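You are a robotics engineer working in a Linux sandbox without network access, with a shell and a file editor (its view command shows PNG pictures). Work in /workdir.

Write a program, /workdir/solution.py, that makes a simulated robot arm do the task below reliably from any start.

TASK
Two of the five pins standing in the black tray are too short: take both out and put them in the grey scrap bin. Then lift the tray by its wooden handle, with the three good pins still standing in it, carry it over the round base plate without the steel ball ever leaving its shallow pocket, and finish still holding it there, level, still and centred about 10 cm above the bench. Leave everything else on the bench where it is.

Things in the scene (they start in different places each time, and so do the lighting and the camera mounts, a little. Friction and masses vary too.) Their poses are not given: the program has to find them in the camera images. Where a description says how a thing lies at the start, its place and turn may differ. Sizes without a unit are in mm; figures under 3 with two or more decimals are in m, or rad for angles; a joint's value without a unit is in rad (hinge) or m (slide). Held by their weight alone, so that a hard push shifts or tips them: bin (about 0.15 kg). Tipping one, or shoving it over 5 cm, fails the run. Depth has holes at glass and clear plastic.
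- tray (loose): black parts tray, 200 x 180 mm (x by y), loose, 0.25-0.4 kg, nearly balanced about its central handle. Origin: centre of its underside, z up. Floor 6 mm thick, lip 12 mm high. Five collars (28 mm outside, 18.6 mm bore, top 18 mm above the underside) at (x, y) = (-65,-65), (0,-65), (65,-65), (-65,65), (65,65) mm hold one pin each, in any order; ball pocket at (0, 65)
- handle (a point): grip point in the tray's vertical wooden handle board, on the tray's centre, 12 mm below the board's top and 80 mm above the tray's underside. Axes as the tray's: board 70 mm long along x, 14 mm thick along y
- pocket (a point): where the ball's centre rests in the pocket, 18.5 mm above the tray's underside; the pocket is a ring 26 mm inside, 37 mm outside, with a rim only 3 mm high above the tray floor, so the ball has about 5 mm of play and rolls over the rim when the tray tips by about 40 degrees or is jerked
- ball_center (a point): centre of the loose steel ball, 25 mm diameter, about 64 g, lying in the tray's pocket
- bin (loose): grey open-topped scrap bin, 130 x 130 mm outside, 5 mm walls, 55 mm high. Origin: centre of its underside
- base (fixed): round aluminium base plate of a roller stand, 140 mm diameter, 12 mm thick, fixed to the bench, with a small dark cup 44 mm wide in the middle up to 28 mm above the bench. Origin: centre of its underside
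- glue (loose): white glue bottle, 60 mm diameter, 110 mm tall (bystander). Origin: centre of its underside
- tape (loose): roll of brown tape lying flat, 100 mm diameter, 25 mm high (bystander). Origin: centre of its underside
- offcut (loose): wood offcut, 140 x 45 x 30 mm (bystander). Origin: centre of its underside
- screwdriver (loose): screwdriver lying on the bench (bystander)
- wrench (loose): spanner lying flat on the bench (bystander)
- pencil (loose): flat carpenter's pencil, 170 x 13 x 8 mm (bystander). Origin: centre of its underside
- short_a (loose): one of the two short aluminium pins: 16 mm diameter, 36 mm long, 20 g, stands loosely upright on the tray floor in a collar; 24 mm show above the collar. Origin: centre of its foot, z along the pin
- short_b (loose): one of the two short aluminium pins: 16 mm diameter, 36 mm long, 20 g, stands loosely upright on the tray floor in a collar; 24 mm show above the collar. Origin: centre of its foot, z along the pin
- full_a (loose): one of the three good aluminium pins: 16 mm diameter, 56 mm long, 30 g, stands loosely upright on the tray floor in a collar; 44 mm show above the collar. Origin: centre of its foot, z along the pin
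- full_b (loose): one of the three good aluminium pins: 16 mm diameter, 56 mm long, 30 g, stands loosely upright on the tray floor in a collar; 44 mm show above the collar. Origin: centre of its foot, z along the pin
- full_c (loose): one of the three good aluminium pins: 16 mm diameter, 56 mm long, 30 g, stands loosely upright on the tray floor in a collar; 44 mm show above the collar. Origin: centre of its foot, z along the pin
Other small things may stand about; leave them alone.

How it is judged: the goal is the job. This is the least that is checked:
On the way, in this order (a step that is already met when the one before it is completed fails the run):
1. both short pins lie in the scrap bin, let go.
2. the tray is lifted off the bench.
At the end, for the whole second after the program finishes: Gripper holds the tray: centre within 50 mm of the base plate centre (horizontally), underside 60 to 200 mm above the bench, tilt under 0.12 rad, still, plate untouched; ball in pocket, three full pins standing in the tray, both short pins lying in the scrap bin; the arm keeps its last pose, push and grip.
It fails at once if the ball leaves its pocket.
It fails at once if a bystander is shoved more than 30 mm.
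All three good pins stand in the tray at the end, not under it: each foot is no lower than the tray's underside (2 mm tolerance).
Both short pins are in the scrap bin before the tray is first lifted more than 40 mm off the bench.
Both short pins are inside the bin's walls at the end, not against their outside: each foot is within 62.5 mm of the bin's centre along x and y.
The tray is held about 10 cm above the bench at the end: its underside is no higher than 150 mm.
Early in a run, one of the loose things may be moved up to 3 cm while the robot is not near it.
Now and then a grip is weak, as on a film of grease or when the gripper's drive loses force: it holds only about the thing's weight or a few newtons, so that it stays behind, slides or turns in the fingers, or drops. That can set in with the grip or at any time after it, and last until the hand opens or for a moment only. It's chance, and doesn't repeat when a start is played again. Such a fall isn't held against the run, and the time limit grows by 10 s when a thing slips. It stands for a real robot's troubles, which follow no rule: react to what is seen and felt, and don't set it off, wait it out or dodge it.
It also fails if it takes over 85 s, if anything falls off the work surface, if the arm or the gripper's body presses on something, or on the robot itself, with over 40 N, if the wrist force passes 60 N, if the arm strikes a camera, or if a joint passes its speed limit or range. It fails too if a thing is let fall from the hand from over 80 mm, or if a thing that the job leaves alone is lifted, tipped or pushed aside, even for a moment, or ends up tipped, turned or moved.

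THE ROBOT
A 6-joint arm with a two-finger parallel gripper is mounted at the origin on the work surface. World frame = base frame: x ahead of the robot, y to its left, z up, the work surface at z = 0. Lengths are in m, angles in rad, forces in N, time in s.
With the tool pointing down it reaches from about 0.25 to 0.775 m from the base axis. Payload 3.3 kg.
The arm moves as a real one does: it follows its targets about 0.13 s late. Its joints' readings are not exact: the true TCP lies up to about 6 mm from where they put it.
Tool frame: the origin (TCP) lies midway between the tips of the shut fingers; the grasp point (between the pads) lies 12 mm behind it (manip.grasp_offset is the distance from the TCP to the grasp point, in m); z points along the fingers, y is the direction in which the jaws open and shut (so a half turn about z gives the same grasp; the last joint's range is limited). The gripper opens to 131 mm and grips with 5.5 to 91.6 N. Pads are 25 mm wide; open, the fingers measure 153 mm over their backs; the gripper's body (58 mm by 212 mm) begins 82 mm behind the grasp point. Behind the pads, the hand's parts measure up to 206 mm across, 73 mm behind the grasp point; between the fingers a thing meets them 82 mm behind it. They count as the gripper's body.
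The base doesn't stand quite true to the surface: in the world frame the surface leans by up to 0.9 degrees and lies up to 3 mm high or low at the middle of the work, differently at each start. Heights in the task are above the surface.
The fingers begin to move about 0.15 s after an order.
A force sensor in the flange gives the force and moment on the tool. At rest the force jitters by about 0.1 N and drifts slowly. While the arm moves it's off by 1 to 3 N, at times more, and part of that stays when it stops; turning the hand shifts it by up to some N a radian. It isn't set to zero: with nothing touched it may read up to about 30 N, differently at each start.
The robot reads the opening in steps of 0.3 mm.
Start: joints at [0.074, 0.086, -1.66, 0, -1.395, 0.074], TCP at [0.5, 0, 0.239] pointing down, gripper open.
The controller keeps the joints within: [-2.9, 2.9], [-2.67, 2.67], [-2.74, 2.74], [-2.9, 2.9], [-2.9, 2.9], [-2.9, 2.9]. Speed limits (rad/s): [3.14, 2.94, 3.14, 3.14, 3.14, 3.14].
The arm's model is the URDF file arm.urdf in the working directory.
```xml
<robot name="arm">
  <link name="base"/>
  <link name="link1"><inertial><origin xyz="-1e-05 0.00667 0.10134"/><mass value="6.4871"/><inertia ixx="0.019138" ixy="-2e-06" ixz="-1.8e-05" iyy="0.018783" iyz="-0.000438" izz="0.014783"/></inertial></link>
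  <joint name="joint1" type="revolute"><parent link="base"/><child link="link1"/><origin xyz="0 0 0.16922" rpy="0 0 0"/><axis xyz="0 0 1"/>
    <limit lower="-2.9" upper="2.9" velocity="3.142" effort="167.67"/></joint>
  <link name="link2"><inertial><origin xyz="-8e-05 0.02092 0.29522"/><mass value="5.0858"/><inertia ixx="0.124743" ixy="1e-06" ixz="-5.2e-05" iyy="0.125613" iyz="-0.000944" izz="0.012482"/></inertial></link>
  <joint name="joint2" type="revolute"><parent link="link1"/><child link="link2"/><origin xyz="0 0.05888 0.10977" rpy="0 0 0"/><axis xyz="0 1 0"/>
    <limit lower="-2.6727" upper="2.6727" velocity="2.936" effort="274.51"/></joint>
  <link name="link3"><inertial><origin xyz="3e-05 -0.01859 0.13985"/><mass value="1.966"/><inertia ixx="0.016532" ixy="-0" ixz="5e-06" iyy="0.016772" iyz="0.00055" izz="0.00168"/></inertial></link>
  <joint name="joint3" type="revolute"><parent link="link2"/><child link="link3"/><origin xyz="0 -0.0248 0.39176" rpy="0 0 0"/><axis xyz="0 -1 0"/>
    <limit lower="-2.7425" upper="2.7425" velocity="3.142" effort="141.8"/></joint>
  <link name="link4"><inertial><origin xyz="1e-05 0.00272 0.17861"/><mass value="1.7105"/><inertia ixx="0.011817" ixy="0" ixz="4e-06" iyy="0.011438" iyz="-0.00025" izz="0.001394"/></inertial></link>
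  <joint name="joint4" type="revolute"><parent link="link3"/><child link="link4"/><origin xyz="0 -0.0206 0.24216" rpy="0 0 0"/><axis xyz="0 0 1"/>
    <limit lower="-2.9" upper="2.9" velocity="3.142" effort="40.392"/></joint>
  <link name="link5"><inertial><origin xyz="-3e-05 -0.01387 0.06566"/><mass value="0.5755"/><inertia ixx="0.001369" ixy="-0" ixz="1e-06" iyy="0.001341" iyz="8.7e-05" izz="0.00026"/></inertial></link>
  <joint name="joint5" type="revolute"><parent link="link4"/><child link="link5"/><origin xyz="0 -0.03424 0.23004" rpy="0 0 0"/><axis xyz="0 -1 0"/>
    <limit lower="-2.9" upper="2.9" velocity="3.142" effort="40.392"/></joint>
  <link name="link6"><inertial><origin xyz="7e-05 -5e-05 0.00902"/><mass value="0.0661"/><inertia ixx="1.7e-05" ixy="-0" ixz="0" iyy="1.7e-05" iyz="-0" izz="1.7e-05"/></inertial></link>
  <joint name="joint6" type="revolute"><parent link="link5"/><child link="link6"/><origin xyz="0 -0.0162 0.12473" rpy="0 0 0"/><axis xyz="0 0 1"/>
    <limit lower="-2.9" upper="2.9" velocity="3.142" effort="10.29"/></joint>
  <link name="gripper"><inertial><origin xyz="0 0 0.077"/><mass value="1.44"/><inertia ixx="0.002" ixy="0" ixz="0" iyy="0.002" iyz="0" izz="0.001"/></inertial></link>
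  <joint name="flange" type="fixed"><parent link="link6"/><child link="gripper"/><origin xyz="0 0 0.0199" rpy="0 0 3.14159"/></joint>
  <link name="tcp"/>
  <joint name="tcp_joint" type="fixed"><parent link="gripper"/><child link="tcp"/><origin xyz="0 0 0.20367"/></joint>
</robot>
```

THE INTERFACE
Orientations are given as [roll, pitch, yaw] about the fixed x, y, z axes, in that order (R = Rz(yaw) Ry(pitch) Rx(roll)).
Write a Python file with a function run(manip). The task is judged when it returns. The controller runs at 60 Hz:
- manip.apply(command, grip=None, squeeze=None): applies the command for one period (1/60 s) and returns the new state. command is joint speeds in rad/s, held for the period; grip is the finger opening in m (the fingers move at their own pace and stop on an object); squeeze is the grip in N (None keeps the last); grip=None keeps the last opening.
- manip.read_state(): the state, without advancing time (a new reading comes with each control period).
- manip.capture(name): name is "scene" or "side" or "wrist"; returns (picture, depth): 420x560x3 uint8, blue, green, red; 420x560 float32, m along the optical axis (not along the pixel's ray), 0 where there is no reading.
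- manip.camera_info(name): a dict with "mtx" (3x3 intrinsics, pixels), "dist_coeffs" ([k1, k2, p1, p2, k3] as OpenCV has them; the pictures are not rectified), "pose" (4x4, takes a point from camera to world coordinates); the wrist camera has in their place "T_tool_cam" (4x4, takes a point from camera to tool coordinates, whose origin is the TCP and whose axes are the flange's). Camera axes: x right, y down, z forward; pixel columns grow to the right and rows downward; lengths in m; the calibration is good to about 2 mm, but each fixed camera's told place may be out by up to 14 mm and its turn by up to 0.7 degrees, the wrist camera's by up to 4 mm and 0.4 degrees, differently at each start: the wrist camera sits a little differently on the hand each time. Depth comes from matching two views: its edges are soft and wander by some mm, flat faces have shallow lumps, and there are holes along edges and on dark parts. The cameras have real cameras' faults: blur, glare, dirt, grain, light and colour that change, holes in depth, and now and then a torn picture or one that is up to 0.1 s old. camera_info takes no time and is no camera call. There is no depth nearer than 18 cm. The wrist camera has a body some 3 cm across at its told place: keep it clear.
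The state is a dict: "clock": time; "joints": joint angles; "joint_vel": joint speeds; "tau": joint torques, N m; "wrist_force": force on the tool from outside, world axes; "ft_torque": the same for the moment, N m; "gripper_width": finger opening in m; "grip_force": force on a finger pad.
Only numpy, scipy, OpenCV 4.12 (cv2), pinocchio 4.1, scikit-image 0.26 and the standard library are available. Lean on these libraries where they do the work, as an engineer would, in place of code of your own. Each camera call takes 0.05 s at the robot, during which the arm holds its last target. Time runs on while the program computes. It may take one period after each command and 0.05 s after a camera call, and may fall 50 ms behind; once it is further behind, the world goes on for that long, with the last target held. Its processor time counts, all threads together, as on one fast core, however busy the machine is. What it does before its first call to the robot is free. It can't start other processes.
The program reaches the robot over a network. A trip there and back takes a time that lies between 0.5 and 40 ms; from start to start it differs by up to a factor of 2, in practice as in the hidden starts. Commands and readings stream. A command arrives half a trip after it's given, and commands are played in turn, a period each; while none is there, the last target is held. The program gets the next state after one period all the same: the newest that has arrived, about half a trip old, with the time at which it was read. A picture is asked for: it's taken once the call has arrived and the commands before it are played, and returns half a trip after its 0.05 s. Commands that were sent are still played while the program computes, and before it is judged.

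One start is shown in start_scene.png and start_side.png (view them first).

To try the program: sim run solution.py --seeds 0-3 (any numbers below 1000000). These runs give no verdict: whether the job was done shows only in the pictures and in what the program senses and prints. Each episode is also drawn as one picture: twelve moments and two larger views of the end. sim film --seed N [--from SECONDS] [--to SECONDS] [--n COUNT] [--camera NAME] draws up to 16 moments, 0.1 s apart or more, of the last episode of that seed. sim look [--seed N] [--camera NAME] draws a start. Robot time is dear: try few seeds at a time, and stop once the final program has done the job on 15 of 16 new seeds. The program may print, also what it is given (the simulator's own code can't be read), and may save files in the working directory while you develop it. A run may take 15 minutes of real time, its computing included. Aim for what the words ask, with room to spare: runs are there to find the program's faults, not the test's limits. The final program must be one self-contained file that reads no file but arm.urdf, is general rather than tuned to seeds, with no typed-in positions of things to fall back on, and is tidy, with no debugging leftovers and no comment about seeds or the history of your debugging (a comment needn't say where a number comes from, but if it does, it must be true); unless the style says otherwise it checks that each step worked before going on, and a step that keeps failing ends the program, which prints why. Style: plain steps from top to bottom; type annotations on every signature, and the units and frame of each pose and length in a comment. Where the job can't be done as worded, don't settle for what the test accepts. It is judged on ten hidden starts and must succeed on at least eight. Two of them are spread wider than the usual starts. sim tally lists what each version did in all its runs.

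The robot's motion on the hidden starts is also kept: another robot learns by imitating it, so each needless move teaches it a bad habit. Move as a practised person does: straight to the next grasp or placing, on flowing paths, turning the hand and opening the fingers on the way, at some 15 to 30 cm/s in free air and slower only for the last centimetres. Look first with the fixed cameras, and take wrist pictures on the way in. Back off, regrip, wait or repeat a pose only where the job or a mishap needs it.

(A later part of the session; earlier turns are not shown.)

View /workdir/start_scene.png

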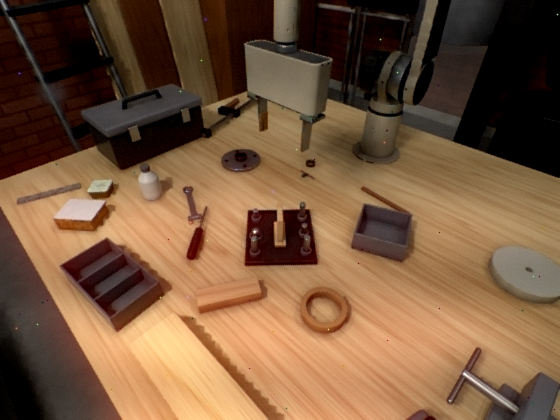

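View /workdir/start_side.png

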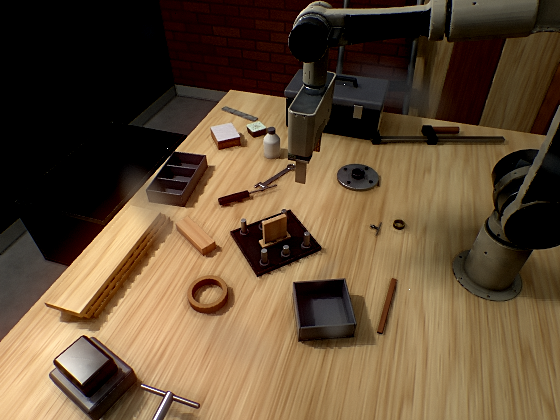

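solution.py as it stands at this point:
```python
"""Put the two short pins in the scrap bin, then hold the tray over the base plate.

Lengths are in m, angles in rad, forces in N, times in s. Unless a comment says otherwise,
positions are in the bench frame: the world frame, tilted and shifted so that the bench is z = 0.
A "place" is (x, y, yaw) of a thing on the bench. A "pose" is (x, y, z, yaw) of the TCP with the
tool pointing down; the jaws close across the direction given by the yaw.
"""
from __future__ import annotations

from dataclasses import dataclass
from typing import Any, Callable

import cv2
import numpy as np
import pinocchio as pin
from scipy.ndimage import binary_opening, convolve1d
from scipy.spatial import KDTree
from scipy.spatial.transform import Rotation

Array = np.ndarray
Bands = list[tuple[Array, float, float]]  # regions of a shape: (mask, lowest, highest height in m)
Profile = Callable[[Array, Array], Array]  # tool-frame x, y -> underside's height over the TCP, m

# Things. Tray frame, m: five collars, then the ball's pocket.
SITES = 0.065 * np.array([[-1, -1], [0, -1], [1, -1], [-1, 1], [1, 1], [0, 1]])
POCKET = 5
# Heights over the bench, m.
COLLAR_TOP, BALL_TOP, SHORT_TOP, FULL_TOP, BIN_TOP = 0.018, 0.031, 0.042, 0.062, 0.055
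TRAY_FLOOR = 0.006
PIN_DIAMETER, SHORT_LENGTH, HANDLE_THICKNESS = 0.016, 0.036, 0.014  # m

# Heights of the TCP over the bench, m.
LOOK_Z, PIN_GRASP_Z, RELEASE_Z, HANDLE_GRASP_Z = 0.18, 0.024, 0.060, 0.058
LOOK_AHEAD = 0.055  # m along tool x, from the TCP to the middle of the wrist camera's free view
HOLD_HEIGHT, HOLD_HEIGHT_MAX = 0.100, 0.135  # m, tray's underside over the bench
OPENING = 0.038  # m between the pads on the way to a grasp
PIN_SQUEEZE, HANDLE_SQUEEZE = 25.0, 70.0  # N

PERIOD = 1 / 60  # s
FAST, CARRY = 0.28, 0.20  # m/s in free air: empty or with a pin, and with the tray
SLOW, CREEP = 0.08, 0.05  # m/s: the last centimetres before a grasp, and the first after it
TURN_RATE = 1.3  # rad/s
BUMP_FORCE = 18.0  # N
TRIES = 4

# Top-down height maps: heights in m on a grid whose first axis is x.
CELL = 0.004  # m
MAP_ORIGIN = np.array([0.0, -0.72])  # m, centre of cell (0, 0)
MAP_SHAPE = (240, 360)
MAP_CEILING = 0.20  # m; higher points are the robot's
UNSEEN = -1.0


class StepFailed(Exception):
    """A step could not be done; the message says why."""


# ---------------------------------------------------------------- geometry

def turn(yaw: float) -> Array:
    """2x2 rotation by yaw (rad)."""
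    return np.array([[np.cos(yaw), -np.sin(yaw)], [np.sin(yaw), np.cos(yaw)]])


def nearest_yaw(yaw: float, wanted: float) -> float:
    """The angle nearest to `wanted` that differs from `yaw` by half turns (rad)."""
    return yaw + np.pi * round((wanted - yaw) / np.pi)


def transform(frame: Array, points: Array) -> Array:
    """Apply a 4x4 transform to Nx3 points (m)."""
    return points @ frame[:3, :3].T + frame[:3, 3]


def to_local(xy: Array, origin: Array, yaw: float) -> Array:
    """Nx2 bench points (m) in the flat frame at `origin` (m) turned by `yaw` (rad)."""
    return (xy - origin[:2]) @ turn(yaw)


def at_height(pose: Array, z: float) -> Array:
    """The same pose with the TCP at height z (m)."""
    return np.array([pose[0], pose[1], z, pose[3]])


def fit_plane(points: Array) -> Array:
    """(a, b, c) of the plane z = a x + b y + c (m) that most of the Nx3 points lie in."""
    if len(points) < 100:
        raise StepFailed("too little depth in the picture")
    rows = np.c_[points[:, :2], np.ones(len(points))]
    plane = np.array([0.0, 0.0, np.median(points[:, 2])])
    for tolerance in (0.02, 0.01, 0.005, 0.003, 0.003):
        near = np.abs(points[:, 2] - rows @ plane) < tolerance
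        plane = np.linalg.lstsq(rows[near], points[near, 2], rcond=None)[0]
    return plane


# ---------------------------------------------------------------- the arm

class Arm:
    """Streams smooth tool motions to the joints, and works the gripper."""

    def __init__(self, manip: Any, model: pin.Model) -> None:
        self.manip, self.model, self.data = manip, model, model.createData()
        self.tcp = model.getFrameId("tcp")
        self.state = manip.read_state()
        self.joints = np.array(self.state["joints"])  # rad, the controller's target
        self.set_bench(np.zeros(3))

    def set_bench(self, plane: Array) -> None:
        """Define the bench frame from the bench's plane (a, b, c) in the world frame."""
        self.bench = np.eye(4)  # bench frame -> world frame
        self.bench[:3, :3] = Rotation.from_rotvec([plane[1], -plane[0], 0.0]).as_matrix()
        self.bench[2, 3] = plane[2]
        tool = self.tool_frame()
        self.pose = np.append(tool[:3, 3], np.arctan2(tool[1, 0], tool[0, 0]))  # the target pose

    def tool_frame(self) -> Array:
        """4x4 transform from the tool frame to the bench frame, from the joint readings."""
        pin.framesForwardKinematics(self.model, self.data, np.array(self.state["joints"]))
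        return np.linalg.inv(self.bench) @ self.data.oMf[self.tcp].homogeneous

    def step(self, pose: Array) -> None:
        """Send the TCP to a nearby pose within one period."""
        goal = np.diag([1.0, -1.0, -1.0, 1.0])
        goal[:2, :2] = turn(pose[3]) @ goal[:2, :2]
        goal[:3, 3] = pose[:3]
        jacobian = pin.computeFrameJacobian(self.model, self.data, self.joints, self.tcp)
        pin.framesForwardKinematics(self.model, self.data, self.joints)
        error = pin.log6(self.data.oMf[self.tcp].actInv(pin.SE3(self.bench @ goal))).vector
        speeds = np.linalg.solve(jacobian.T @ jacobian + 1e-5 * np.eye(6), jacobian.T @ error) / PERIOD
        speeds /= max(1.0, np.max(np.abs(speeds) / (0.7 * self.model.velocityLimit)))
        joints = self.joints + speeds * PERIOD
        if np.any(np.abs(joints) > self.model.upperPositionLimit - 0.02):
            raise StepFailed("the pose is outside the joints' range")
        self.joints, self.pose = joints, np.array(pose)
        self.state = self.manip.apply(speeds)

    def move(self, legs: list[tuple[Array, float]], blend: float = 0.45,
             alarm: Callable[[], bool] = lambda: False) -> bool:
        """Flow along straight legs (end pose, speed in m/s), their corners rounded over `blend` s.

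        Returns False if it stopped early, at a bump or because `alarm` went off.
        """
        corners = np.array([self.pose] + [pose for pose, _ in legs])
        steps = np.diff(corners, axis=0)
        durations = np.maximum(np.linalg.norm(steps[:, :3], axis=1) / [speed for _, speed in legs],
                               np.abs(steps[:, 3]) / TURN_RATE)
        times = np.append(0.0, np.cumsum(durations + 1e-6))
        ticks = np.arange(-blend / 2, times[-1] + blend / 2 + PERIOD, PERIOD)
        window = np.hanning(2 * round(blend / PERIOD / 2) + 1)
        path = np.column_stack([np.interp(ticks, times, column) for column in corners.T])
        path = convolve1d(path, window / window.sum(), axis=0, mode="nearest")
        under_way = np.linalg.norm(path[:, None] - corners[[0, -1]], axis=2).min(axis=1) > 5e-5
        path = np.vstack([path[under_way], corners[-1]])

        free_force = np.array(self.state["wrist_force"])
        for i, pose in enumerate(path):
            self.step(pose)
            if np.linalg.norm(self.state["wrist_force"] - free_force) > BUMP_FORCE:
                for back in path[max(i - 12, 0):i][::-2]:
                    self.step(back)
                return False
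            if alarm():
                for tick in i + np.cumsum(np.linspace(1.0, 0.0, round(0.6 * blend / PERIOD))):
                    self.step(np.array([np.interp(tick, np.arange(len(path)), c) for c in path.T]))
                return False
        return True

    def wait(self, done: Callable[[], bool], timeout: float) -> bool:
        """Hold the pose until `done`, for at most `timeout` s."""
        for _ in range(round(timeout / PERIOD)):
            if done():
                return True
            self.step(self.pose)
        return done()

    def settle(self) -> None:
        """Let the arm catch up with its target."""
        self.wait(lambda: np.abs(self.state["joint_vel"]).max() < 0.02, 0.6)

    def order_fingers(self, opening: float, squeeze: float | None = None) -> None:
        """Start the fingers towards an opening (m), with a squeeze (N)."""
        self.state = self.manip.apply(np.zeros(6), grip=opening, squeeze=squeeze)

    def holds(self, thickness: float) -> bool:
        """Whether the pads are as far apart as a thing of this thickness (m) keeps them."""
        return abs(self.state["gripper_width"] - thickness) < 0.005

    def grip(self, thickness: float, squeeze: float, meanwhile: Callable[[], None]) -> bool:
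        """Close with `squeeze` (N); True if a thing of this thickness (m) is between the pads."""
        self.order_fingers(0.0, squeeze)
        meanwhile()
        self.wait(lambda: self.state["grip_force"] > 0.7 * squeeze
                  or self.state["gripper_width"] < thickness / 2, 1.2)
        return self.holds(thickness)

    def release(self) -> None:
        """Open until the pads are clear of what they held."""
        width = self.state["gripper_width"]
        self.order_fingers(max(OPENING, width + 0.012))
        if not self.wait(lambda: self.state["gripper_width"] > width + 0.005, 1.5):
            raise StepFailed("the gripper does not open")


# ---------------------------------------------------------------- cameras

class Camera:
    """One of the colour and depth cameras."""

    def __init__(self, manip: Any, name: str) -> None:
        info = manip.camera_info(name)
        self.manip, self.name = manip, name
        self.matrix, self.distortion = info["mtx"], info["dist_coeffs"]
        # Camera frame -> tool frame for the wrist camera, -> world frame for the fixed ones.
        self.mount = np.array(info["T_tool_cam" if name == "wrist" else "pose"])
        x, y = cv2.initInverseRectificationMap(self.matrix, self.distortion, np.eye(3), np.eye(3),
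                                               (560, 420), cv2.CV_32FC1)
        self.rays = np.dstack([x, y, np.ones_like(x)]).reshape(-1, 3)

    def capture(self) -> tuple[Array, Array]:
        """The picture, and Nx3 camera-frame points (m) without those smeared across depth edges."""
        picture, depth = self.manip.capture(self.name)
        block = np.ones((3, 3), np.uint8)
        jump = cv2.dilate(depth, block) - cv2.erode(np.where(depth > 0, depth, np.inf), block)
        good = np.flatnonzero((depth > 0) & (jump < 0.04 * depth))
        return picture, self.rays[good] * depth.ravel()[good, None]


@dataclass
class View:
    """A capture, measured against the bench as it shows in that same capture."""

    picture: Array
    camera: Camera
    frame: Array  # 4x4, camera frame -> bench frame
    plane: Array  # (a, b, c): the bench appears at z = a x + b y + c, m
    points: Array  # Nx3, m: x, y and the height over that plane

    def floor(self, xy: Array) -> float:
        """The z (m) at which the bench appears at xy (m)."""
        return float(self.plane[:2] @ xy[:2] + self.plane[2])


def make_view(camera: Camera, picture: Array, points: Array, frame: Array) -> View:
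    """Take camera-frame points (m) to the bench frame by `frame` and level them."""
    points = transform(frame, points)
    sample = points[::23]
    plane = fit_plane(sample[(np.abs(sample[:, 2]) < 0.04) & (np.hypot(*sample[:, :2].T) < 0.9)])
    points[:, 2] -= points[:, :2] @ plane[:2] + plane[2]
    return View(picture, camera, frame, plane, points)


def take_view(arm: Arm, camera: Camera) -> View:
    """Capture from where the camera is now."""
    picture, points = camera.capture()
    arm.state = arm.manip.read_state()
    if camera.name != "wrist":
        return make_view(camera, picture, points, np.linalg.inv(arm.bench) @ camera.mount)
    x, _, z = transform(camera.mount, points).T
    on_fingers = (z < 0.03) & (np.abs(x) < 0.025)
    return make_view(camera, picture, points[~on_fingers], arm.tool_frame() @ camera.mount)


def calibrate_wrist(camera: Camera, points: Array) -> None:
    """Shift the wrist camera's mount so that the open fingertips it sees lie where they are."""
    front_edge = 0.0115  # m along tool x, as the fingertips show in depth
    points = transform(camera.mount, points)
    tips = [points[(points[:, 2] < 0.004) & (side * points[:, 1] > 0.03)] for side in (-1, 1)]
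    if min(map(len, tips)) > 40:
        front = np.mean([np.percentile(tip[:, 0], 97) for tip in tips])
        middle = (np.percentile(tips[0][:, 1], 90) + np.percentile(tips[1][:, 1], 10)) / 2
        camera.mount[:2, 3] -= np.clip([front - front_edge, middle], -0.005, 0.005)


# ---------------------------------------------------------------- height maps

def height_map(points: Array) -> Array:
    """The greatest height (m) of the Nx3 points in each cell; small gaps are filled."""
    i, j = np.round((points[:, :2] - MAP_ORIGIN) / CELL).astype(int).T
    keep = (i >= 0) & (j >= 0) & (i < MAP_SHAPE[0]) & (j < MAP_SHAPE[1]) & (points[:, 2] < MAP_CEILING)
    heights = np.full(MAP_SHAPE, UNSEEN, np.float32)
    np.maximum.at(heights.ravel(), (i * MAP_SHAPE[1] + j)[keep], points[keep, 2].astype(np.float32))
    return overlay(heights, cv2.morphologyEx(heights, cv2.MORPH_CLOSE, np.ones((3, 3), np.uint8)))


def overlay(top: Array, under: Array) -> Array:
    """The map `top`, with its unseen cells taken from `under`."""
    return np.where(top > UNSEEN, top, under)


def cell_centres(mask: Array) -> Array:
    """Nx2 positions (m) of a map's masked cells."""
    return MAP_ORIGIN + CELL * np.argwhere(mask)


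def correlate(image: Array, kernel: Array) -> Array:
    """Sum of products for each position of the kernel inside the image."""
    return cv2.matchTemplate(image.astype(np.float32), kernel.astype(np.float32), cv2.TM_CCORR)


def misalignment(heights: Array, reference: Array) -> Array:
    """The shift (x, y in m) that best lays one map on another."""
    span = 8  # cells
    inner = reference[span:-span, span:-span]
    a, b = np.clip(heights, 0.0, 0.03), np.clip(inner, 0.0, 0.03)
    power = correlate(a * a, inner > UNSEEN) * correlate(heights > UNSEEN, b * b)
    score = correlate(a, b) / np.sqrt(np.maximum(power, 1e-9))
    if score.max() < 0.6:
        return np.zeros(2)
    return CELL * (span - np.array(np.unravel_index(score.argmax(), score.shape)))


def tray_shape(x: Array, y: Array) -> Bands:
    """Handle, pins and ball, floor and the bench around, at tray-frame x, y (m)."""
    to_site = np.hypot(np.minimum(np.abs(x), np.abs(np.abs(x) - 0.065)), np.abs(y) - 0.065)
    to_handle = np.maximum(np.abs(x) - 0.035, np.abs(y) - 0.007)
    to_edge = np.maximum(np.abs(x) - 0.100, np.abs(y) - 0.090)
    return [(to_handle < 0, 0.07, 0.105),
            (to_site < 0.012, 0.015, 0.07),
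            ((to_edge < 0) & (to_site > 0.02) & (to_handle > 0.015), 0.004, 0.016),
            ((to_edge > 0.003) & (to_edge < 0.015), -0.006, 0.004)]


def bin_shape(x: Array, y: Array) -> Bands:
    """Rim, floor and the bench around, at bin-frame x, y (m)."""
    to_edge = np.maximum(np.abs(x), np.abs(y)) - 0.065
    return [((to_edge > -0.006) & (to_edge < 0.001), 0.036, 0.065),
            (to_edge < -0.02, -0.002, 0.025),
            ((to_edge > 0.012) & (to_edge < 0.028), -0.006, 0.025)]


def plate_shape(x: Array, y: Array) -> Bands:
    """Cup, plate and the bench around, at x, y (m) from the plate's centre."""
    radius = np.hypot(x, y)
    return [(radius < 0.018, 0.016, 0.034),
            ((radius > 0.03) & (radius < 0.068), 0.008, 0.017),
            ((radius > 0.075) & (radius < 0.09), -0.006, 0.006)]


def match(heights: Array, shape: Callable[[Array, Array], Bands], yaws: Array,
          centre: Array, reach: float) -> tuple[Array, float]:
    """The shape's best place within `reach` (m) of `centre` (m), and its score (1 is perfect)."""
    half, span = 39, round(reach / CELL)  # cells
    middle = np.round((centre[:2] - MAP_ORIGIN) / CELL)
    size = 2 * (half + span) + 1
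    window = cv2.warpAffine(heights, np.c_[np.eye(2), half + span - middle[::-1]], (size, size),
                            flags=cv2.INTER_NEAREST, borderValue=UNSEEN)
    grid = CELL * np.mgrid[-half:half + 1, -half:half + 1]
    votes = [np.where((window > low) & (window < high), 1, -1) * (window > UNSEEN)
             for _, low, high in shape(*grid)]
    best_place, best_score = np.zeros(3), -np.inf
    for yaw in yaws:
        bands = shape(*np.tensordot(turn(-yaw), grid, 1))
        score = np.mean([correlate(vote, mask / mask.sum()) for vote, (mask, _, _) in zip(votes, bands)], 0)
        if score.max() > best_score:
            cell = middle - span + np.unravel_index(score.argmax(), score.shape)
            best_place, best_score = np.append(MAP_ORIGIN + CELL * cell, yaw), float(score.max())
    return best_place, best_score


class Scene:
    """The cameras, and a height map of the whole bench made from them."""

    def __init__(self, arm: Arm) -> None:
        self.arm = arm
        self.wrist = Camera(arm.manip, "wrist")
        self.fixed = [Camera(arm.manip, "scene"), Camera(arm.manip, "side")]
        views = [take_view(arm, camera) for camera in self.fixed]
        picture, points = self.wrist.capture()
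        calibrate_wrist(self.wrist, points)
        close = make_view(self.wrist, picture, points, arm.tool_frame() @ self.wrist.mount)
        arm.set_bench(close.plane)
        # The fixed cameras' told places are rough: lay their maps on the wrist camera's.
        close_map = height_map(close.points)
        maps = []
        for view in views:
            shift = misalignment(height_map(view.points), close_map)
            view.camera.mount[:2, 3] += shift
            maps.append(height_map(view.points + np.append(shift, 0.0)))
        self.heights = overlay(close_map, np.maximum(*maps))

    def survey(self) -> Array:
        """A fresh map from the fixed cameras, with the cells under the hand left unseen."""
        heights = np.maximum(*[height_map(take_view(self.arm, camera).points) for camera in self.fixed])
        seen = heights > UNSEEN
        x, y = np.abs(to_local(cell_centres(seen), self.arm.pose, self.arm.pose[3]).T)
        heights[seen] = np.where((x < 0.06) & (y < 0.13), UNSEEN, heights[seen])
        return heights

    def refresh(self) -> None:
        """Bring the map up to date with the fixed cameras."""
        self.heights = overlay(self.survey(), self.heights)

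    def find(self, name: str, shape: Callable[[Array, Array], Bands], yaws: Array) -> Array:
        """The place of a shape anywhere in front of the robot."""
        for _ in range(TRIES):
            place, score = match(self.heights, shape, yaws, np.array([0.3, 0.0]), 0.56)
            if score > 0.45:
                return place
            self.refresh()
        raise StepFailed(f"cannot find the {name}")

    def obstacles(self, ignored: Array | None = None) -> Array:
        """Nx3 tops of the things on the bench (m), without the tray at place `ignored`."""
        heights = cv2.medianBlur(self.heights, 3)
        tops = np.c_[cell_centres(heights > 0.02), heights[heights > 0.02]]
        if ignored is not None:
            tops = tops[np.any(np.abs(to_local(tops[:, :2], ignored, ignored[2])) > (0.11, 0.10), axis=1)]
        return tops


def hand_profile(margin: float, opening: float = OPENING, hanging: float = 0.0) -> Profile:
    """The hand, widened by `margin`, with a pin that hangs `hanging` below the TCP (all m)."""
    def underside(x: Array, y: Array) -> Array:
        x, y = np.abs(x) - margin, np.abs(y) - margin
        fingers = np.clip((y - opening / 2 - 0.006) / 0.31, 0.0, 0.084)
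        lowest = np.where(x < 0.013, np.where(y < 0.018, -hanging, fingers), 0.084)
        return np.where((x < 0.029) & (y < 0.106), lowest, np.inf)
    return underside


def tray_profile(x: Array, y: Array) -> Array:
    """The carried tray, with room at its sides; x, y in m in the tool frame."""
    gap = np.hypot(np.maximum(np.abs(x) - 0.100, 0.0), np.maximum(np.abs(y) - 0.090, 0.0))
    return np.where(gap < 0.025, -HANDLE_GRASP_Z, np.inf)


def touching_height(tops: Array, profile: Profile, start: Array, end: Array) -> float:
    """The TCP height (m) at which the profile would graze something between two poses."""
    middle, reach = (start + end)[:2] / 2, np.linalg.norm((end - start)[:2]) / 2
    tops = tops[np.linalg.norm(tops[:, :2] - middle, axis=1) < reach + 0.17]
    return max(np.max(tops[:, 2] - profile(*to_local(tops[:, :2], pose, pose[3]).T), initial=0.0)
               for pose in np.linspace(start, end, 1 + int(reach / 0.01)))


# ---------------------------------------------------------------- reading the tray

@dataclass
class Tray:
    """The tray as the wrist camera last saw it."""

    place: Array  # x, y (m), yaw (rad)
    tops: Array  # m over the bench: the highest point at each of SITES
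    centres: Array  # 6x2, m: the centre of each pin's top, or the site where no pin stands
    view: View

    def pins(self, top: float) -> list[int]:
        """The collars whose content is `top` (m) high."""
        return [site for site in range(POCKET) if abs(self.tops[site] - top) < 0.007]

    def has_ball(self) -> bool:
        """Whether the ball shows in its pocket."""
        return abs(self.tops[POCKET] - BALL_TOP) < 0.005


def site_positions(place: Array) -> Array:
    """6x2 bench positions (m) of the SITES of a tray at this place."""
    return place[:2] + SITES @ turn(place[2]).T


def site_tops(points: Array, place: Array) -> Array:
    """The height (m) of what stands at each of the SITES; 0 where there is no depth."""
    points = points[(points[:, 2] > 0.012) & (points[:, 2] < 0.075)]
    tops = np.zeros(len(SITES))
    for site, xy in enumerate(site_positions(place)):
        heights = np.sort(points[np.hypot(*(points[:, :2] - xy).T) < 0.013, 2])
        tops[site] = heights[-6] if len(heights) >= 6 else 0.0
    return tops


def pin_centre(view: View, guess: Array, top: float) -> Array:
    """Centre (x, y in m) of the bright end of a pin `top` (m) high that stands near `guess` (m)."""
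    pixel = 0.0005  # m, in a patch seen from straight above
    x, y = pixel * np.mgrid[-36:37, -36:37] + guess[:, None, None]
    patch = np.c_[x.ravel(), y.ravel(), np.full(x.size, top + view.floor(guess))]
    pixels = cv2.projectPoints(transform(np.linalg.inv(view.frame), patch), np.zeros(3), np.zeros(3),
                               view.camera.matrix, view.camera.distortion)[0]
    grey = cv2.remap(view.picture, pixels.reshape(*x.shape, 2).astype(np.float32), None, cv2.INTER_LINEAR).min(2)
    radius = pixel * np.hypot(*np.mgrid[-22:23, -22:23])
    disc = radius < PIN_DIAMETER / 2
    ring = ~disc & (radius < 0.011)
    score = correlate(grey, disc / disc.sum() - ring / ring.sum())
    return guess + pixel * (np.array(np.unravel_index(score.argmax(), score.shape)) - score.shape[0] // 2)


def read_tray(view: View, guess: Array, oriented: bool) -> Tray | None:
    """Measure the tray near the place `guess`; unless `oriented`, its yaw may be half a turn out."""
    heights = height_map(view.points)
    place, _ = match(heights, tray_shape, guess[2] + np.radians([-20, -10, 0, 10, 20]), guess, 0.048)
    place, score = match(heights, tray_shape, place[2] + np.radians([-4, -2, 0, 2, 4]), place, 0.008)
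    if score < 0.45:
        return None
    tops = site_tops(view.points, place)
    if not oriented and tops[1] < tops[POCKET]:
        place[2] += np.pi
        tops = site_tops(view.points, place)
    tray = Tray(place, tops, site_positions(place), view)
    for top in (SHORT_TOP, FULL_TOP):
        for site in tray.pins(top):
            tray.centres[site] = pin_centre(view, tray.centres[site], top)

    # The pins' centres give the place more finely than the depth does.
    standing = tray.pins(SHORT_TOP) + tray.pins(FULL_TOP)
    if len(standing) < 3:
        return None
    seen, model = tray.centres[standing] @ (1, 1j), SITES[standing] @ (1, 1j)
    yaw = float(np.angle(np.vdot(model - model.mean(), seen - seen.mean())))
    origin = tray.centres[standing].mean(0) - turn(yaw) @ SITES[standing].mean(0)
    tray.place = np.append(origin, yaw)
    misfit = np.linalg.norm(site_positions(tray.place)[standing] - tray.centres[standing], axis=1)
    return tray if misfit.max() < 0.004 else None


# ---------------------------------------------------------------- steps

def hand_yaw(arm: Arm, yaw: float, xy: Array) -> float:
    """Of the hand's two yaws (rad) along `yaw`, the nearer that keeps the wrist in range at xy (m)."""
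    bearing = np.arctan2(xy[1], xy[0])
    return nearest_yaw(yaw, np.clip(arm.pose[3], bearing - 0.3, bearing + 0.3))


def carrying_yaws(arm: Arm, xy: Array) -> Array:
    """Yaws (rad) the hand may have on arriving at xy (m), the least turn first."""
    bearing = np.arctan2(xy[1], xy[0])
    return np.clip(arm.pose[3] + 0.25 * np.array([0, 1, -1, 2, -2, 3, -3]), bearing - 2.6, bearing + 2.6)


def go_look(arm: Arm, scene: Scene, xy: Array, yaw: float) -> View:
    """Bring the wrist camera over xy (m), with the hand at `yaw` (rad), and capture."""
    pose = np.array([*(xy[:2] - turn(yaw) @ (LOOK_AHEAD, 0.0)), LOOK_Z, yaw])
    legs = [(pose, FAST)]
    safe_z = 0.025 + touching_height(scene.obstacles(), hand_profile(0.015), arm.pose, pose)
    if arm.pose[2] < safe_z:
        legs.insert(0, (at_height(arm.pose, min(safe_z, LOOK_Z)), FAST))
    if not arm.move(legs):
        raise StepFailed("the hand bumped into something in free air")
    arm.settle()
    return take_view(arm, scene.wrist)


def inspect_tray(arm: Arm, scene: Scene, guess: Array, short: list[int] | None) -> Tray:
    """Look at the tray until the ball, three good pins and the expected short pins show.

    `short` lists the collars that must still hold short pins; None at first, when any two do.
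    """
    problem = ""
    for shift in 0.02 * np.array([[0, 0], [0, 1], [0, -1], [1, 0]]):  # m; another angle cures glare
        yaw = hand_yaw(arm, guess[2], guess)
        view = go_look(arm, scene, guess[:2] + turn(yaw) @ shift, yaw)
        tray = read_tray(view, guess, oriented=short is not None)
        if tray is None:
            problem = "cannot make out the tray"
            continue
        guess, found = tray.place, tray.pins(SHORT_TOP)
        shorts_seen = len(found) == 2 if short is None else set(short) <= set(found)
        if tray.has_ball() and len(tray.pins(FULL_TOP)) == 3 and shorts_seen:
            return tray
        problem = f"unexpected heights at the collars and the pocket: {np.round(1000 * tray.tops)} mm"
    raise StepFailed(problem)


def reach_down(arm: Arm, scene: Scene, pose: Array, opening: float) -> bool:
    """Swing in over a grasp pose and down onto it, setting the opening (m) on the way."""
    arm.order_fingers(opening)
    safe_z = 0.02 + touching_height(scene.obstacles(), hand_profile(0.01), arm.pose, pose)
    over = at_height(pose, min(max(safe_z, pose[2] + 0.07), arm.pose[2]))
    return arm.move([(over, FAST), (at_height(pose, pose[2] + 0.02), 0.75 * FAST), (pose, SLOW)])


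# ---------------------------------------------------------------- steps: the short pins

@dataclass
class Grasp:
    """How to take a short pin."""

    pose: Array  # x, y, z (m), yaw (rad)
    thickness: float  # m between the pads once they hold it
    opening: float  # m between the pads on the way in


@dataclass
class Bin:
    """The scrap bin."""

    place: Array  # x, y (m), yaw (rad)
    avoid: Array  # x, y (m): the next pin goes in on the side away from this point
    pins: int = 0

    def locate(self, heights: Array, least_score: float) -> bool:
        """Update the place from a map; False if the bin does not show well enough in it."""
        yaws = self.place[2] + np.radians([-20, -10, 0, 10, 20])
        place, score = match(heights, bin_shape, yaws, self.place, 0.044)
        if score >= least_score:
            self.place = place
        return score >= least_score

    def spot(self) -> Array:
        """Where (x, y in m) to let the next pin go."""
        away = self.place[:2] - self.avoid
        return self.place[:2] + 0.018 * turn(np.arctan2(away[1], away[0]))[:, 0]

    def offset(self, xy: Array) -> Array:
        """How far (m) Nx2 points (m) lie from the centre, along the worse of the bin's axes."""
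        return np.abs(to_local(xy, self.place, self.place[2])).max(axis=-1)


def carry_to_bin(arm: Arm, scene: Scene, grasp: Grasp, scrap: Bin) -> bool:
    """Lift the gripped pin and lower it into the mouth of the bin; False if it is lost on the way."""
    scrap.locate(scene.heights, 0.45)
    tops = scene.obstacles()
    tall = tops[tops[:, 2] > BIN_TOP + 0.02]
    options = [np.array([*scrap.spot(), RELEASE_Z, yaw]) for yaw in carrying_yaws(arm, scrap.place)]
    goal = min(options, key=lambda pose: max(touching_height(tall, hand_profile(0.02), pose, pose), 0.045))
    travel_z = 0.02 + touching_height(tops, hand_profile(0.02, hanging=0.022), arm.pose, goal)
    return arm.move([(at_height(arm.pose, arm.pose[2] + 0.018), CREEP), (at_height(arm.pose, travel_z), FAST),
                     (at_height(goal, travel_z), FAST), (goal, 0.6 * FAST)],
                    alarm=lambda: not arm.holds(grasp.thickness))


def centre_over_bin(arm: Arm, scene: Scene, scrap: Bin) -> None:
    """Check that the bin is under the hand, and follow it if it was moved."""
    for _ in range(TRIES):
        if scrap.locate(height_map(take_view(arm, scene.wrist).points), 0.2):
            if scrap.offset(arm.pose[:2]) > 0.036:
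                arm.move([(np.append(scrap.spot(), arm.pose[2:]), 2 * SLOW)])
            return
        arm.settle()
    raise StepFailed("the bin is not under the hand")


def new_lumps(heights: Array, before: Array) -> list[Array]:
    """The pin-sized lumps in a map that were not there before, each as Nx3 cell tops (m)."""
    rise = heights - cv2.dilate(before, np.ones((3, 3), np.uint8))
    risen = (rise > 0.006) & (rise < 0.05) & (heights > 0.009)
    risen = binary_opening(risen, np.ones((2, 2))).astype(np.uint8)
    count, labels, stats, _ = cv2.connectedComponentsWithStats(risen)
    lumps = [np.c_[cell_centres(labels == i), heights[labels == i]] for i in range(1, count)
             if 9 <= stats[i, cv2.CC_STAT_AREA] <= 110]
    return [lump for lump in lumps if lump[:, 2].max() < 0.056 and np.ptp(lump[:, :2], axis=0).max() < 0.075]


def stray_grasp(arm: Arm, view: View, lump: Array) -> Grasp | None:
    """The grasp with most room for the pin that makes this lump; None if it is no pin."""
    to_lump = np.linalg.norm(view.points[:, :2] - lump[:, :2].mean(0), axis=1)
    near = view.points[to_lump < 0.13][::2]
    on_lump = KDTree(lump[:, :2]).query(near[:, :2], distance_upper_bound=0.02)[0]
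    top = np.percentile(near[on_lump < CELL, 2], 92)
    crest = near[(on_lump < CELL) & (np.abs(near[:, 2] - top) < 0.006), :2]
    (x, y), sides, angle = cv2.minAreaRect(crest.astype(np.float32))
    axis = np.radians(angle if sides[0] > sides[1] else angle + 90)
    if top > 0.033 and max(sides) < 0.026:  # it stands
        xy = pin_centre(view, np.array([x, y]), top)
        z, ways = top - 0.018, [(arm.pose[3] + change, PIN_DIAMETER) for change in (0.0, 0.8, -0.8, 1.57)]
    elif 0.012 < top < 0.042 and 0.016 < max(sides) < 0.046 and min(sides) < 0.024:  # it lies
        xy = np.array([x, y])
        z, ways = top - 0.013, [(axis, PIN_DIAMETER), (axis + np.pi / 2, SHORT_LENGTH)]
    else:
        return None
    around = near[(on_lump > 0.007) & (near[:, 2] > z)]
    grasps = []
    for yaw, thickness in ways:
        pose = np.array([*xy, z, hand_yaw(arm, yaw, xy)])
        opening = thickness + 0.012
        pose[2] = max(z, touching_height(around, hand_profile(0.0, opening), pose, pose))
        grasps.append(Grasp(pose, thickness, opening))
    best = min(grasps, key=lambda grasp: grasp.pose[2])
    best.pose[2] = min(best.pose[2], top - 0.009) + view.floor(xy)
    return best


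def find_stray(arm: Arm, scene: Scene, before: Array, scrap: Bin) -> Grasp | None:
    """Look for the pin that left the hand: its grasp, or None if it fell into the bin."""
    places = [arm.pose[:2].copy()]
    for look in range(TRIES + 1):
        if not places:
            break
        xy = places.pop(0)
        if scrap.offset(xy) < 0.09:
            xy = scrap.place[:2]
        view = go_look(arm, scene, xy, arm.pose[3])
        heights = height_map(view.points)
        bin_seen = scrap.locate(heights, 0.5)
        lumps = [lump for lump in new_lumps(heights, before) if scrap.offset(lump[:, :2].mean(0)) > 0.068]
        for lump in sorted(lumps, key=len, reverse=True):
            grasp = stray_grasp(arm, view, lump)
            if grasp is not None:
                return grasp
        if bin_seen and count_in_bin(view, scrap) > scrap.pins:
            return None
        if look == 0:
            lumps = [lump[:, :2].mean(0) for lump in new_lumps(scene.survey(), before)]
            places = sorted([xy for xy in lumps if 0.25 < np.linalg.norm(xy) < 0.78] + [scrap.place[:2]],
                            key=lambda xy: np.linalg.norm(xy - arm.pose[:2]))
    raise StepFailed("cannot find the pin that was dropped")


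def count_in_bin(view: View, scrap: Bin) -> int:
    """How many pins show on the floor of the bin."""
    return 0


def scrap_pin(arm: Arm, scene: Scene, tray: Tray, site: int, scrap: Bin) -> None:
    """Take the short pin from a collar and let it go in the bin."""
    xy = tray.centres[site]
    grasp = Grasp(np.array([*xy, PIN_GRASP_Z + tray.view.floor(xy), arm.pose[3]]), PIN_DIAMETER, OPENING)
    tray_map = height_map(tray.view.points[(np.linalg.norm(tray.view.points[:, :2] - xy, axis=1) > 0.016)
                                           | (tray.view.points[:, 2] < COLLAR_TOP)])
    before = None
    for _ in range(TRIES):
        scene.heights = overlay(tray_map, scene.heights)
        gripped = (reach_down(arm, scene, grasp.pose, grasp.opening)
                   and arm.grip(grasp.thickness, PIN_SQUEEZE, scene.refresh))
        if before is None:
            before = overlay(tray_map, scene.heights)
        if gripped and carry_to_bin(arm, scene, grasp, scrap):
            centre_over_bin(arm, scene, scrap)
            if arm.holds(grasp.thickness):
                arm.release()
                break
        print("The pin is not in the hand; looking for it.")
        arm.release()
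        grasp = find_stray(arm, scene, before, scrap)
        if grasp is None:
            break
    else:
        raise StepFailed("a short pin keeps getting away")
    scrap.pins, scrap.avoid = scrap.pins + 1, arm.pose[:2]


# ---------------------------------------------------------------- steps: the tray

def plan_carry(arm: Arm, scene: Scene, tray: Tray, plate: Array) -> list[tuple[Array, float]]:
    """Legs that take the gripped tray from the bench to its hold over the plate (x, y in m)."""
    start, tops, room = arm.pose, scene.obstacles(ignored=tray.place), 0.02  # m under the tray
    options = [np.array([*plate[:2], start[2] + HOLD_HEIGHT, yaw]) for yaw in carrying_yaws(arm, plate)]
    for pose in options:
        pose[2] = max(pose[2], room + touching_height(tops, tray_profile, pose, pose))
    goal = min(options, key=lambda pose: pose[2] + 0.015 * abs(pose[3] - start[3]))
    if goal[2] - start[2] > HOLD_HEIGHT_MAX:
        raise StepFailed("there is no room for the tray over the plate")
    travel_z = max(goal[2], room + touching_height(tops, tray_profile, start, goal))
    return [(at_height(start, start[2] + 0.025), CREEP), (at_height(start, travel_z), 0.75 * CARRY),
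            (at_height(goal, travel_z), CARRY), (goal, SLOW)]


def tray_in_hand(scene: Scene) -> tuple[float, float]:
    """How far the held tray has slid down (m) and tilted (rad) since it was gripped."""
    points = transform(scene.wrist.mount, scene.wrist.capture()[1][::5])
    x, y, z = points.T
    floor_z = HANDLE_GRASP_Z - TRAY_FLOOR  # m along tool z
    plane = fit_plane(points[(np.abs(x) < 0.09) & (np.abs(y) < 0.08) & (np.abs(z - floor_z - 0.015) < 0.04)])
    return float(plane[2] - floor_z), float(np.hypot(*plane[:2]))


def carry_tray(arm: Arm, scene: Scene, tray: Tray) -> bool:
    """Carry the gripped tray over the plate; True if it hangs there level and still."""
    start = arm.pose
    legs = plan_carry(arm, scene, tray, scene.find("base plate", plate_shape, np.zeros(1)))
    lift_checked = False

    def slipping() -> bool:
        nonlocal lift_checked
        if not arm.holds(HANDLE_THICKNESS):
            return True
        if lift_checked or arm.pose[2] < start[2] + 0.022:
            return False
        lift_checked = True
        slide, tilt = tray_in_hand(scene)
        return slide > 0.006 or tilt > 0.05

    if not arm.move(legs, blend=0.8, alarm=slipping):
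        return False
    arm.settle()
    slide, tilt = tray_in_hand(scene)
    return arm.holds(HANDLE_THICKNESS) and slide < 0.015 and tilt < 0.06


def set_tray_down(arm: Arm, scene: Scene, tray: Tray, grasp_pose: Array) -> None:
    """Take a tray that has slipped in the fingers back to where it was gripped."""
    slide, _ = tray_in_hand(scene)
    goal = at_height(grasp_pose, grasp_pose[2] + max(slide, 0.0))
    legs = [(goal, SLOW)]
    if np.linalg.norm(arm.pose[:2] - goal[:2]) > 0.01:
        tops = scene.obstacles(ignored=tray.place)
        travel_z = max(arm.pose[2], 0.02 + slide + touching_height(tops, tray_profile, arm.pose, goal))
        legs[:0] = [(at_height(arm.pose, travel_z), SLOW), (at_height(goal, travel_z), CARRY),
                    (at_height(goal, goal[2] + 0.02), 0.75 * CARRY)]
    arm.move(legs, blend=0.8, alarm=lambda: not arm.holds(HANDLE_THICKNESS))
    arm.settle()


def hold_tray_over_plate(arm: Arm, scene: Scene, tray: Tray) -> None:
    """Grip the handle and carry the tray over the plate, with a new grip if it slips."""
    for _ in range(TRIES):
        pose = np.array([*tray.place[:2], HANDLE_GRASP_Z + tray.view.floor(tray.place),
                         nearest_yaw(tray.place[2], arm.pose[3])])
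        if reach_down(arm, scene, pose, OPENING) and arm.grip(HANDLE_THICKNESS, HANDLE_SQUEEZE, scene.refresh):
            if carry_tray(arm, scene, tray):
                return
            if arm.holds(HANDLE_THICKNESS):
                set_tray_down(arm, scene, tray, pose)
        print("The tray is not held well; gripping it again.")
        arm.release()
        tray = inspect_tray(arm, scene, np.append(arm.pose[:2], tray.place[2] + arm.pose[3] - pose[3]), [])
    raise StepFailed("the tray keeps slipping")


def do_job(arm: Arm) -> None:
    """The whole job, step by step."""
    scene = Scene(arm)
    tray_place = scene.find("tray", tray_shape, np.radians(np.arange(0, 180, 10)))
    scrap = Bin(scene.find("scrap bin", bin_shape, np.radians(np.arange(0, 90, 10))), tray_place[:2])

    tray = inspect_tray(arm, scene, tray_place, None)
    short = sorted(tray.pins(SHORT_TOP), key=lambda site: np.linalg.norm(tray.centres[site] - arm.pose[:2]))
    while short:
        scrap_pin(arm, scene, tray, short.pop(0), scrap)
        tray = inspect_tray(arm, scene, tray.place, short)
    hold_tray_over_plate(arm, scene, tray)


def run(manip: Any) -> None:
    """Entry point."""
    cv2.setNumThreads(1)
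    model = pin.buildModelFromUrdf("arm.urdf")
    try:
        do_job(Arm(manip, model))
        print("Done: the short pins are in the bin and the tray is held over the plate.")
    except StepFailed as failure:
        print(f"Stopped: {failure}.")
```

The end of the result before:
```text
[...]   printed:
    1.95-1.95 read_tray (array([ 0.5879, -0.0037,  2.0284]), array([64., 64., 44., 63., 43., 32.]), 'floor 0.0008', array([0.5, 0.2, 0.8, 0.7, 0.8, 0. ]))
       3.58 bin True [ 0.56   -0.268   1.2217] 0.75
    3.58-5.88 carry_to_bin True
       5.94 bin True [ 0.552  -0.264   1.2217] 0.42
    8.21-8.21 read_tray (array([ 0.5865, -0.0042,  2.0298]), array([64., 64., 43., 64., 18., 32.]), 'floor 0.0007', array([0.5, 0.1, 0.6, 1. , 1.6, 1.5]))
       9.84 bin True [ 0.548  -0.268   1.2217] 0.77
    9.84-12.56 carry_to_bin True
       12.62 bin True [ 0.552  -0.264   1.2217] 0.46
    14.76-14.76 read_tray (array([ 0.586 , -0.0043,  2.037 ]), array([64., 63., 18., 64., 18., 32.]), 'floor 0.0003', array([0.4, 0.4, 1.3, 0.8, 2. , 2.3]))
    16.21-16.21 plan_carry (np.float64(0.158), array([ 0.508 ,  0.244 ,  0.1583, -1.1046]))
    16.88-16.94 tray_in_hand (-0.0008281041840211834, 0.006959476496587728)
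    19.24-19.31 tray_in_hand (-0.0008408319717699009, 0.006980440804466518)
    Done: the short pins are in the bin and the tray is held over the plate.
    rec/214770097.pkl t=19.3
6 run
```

```bash
cd /workdir; cat > ed.py <<'E'
s=open('solution.py').read()
def rep(a,b):
    global s
    assert s.count(a)==1,(s.count(a),a); s=s.replace(a,b)
rep('''    avoid: Array  # x, y (m): the next pin goes in on the side away from this point
    pins: int = 0
''','''    pins: int = 0  # how many are in it
    last_release: Array | None = None  # x, y (m)
''')
rep('''        """Where (x, y in m) to let the next pin go."""
        away = self.place[:2] - self.avoid
        return self.place[:2] + 0.018 * turn(np.arctan2(away[1], away[0]))[:, 0]
''','''        """Where (x, y in m) to let the next pin go: near the centre, but clear of the last one."""
        if self.last_release is None:
            return self.place[:2]
        dx, dy = self.place[:2] - self.last_release
        return self.last_release + turn(np.arctan2(dy, dx)) @ (max(np.hypot(dx, dy), 0.025), 0.0)
''')
rep('''def count_in_bin(view: View, scrap: Bin) -> int:
    """How many pins show on the floor of the bin."""
    return 0


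''','')
rep('''        return np.abs(to_local(xy, self.place, self.place[2])).max(axis=-1)
''','''        return np.abs(to_local(xy, self.place, self.place[2])).max(axis=-1)

    def count_pins(self, heights: Array) -> int:
        """How many pins a map shows on the bin's floor."""
        raised = (heights > 0.014) & (heights < 0.047)
        raised[raised] = self.offset(cell_centres(raised)) < 0.052
        labels, count = label(binary_opening(raised, np.ones((2, 2))))
        volumes = [CELL ** 2 * np.sum(heights[labels == i + 1] - 0.005) for i in range(count)]  # m^3
        print('vol',np.array(volumes)*1e6)
        return sum(1 + int(volume > 17e-6) for volume in volumes if volume > 2e-6)
''')
rep("count_in_bin(view, scrap)","scrap.count_pins(heights)")
rep('''                arm.release()
                break
''','''                arm.release()
                scrap.last_release = arm.pose[:2]
                break
''')
rep("scrap.pins, scrap.avoid = scrap.pins + 1, arm.pose[:2]","scrap.pins += 1")
rep(", tray_place[:2])\n",")\n")
rep("binary_opening, convolve1d","binary_opening, convolve1d, label")
rep('''    risen = binary_opening(risen, np.ones((2, 2))).astype(np.uint8)
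    count, labels, stats, _ = cv2.connectedComponentsWithStats(risen)
    lumps = [np.c_[cell_centres(labels == i), heights[labels == i]] for i in range(1, count)
             if 9 <= stats[i, cv2.CC_STAT_AREA] <= 110]
''','''    labels, _ = label(binary_opening(risen, np.ones((2, 2))))
    lumps = [np.c_[cell_centres(labels == i), heights[labels == i]]
             for i, cells in enumerate(np.bincount(labels.ravel())) if 9 <= cells <= 110]
''')
open('solution.py','w').write(s)
E
python3 ed.py
cat > inj.txt <<'E'
# drop the pin when the carry has got this far: (carry index, kind)
import random
_c=carry_to_bin; _n=[0]; _st={}
PLAN=%s
def carry_to_bin(arm,scene,grasp,scrap):
    _st.clear(); k=_n[0]; _n[0]+=1
    if k in PLAN: _st.update(arm=arm,p0=arm.pose.copy(),scrap=scrap,kind=PLAN[k],left=None)
    return _c(arm,scene,grasp,scrap)
def HOOK(s,grip,squeeze):
    if not _st: return grip,squeeze
    a=_st['arm']; k,v=_st['kind']
    if _st['left'] is None:
        go={'z':a.pose[2]-_st['p0'][2]>v,'d':np.linalg.norm(a.pose[:2]-_st['p0'][:2])>v,'b':np.linalg.norm(a.pose[:2]-_st['scrap'].place[:2])<v}[k]
        if go: _st['left']=9; print('INJECT',k,v,a.pose,s.read_state()['clock']); return 0.0185,squeeze
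    else:
        _st['left']-=1
        if _st['left']==0: _st.clear(); return (0.0 if grip is None else grip),squeeze
    return grip,squeeze
_sg=stray_grasp
def stray_grasp(arm,view,lump):
    r=_sg(arm,view,lump); print('lump',len(lump),lump.mean(0),lump[:,2].max(),r); return r
E
inj(){ python3 -c "open('i.txt','w').write(open('inj.txt').read()%'''$1''')"; python3 mkdev.py i.txt; sim run dev.py --seeds $2 | grep -v -E "drawn|bin True"; }
declare -f inj > inj.sh
inj "{0:('z',0.001),2:('d',0.10)}" 8-9; inj "{0:('d',0.01),2:('b',0.01)}" 10-11
```

```text
seed 8: ran (19.53 s, 0.35 s of it while the program computed)
  peaks (forces smoothed over 0.04 s; joint_speed as a share of its limit): {'wrist_N': 5.03, 'joint_speed': 0.24}
  printed:
    1.39-1.45 read_tray (array([ 0.4828, -0.0289, -0.0288]), array([42., 63., 43., 63., 63., 31.]), 'floor -0.0006', array([0.4, 0.5, 0.6, 0.9, 0.7, 1.8]))
    INJECT z 0.001 [ 0.4163 -0.0917  0.0247  0.    ] 3.1417
    6.96-6.96 read_tray (array([ 0.4828, -0.0285, -0.0302]), array([18., 62., 43., 63., 63., 32.]), 'floor -0.0004', array([1.4, 0.5, 0.6, 0.9, 0.5, 1.3]))
    12.68-12.68 read_tray (array([ 0.4811, -0.0282, -0.0426]), array([18., 62., 18., 63., 64., 32.]), 'floor -0.0005', array([0.7, 0.7, 1. , 0.9, 0.3, 1.9]))
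    14.14-14.14 plan_carry (np.float64(0.157), array([ 0.568 ,  0.416 ,  0.1575, -0.0426]))
    14.81-14.88 tray_in_hand (0.0016956772668515127, 0.0035442601257604954)
    18.16-18.23 tray_in_hand (0.0017492422968377816, 0.003625447358430915)
    Done: the short pins are in the bin and the tray is held over the plate.
    rec/214830264.pkl t=18.2
seed 9: ran (21.5 s, 0.35 s of it while the program computed)
  peaks (forces smoothed over 0.04 s; joint_speed as a share of its limit): {'wrist_N': 5.73, 'joint_speed': 0.44}
  printed:
    1.95-2.00 read_tray (array([ 0.5919, -0.0011,  2.1415]), array([43., 43., 63., 63., 63., 31.]), 'floor 0.0001', array([0.1, 0.1, 0.3, 0.1, 0.4, 1.8]))
    INJECT z 0.001 [ 0.6466  0.0339  0.025  -1.0472] 3.7667
    8.24-8.24 read_tray (array([ 0.5914, -0.0014,  2.1415]), array([43., 18., 63., 63., 63., 32.]), 'floor -0.0002', array([0.2, 2.7, 0.4, 0.2, 0.4, 2.7]))
    15.00-15.00 read_tray (array([ 0.5902, -0.0011,  2.1441]), array([19., 18., 63., 64., 63., 32.]), 'floor -0.0002', array([2. , 2.1, 0.6, 0.2, 0.5, 2.1]))
    16.45-16.45 plan_carry (np.float64(0.158), array([ 0.464 , -0.372 ,  0.1578, -1.4975]))
    17.12-17.18 tray_in_hand (0.0009361279198363132, 0.0029292652119673785)
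    20.12-20.19 tray_in_hand (0.0009750999898274562, 0.0030610874930584414)
    Done: the short pins are in the bin and the tray is held over the plate.
    rec/214830870.pkl t=20.2
2 run
seed 10: ran (24.77 s, 0.41 s of it while the program computed)
  peaks (forces smoothed over 0.04 s; joint_speed as a share of its limit): {'wrist_N': 6.04, 'joint_speed': 0.35}
  printed:
    1.66-1.66 read_tray (array([ 0.5322, -0.0783, -0.6746]), array([43., 63., 63., 43., 63., 32.]), 'floor 0.0001', array([0.5, 0.4, 0.2, 0.3, 0.4, 1.5]))
    INJECT d 0.01 [ 0.4402 -0.1003  0.0805 -0.6981] 3.9917
    3.31-4.64 carry_to_bin False
    The pin is not in the hand; looking for it.
    lump 45 [ 0.4369 -0.1749  0.0141] 0.016612479463219643 Grasp(pose=array([ 0.437 , -0.1752,  0.003 , -1.0938]), thickness=0.016, opening=0.028)
    4.86-5.86 find_stray Grasp(pose=array([ 0.437 , -0.1752,  0.003 , -1.0938]), thickness=0.016, opening=0.028)
    11.36-11.36 read_tray (array([ 0.5322, -0.0781, -0.6739]), array([18., 63., 63., 43., 63., 31.]), 'floor 0.0004', array([1.8, 0.3, 0.2, 0.2, 0.5, 1.9]))
    INJECT b 0.01 [ 0.4428 -0.3464  0.1076 -0.6746] 16.4917
    18.11-18.11 read_tray (array([ 0.5319, -0.0773, -0.6678]), array([18., 63., 63., 18., 64., 32.]), 'floor 0.0004', array([1.8, 0.3, 0.2, 1.5, 0.4, 1.1]))
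    19.57-19.57 plan_carry (np.float64(0.158), array([ 0.344 ,  0.284 ,  0.1584, -0.6678]))
    20.23-20.29 tray_in_hand (0.0009231977340704023, 0.005059159354201207)
    23.34-23.41 tray_in_hand (0.0009089595967957734, 0.005363309176110369)
    Done: the short pins are in the bin and the tray is held over the plate.
    rec/214870069.pkl t=23.4
seed 11: ran (26.17 s, 0.43 s of it while the program computed)
  peaks (forces smoothed over 0.04 s; joint_speed as a share of its limit): {'wrist_N': 5.1, 'joint_speed': 0.33}
  printed:
    1.41-1.46 read_tray (array([ 0.5791, -0.0725, -3.1022]), array([63., 63., 43., 63., 43., 32.]), 'floor -0.0001', array([0.4, 0.5, 0.3, 0.7, 0.5, 0.8]))
    INJECT d 0.01 [ 0.5088 -0.0225  0.0803  0.0222] 3.725
    3.04-4.38 carry_to_bin False
    The pin is not in the hand; looking for it.
    lump 21 [ 0.508  -0.0366  0.0395] 0.043677572160959244 Grasp(pose=array([ 0.5068, -0.0381,  0.0238,  0.2582]), thickness=0.016, opening=0.028)
    4.59-5.56 find_stray Grasp(pose=array([ 0.5068, -0.0381,  0.0238,  0.2582]), thickness=0.016, opening=0.028)
    12.29-12.29 read_tray (array([ 0.5775, -0.0722, -3.0873]), array([63., 63., 18., 63., 43., 31.]), 'floor -0.0002', array([0.2, 0.2, 3.6, 0.2, 0.2, 1.5]))
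    INJECT b 0.01 [ 0.3998 -0.3908  0.089  -0.646 ] 15.6167
    13.95-16.27 carry_to_bin False
    The pin is not in the hand; looking for it.
    lump 35 [ 0.247  -0.5826  0.0205] 0.022202352061867714 None
    vol [ 8.0335 10.4295]
    16.48-17.60 find_stray None
    19.38-19.38 read_tray (array([ 0.5763, -0.0726, -3.1004]), array([64., 63., 18., 63., 18., 31.]), 'floor -0.0001', array([0.3, 0.4, 2.3, 0.7, 2.7, 1.8]))
    20.82-20.82 plan_carry (np.float64(0.158), array([0.332 , 0.28  , 0.1579, 0.0412]))
    21.49-21.56 tray_in_hand (0.0010362304231443867, 0.004863270728485118)
    24.74-24.81 tray_in_hand (0.0010456335913879844, 0.0042441002650083414)
    Done: the short pins are in the bin and the tray is held over the plate.
    rec/214865465.pkl t=24.8
2 run
```

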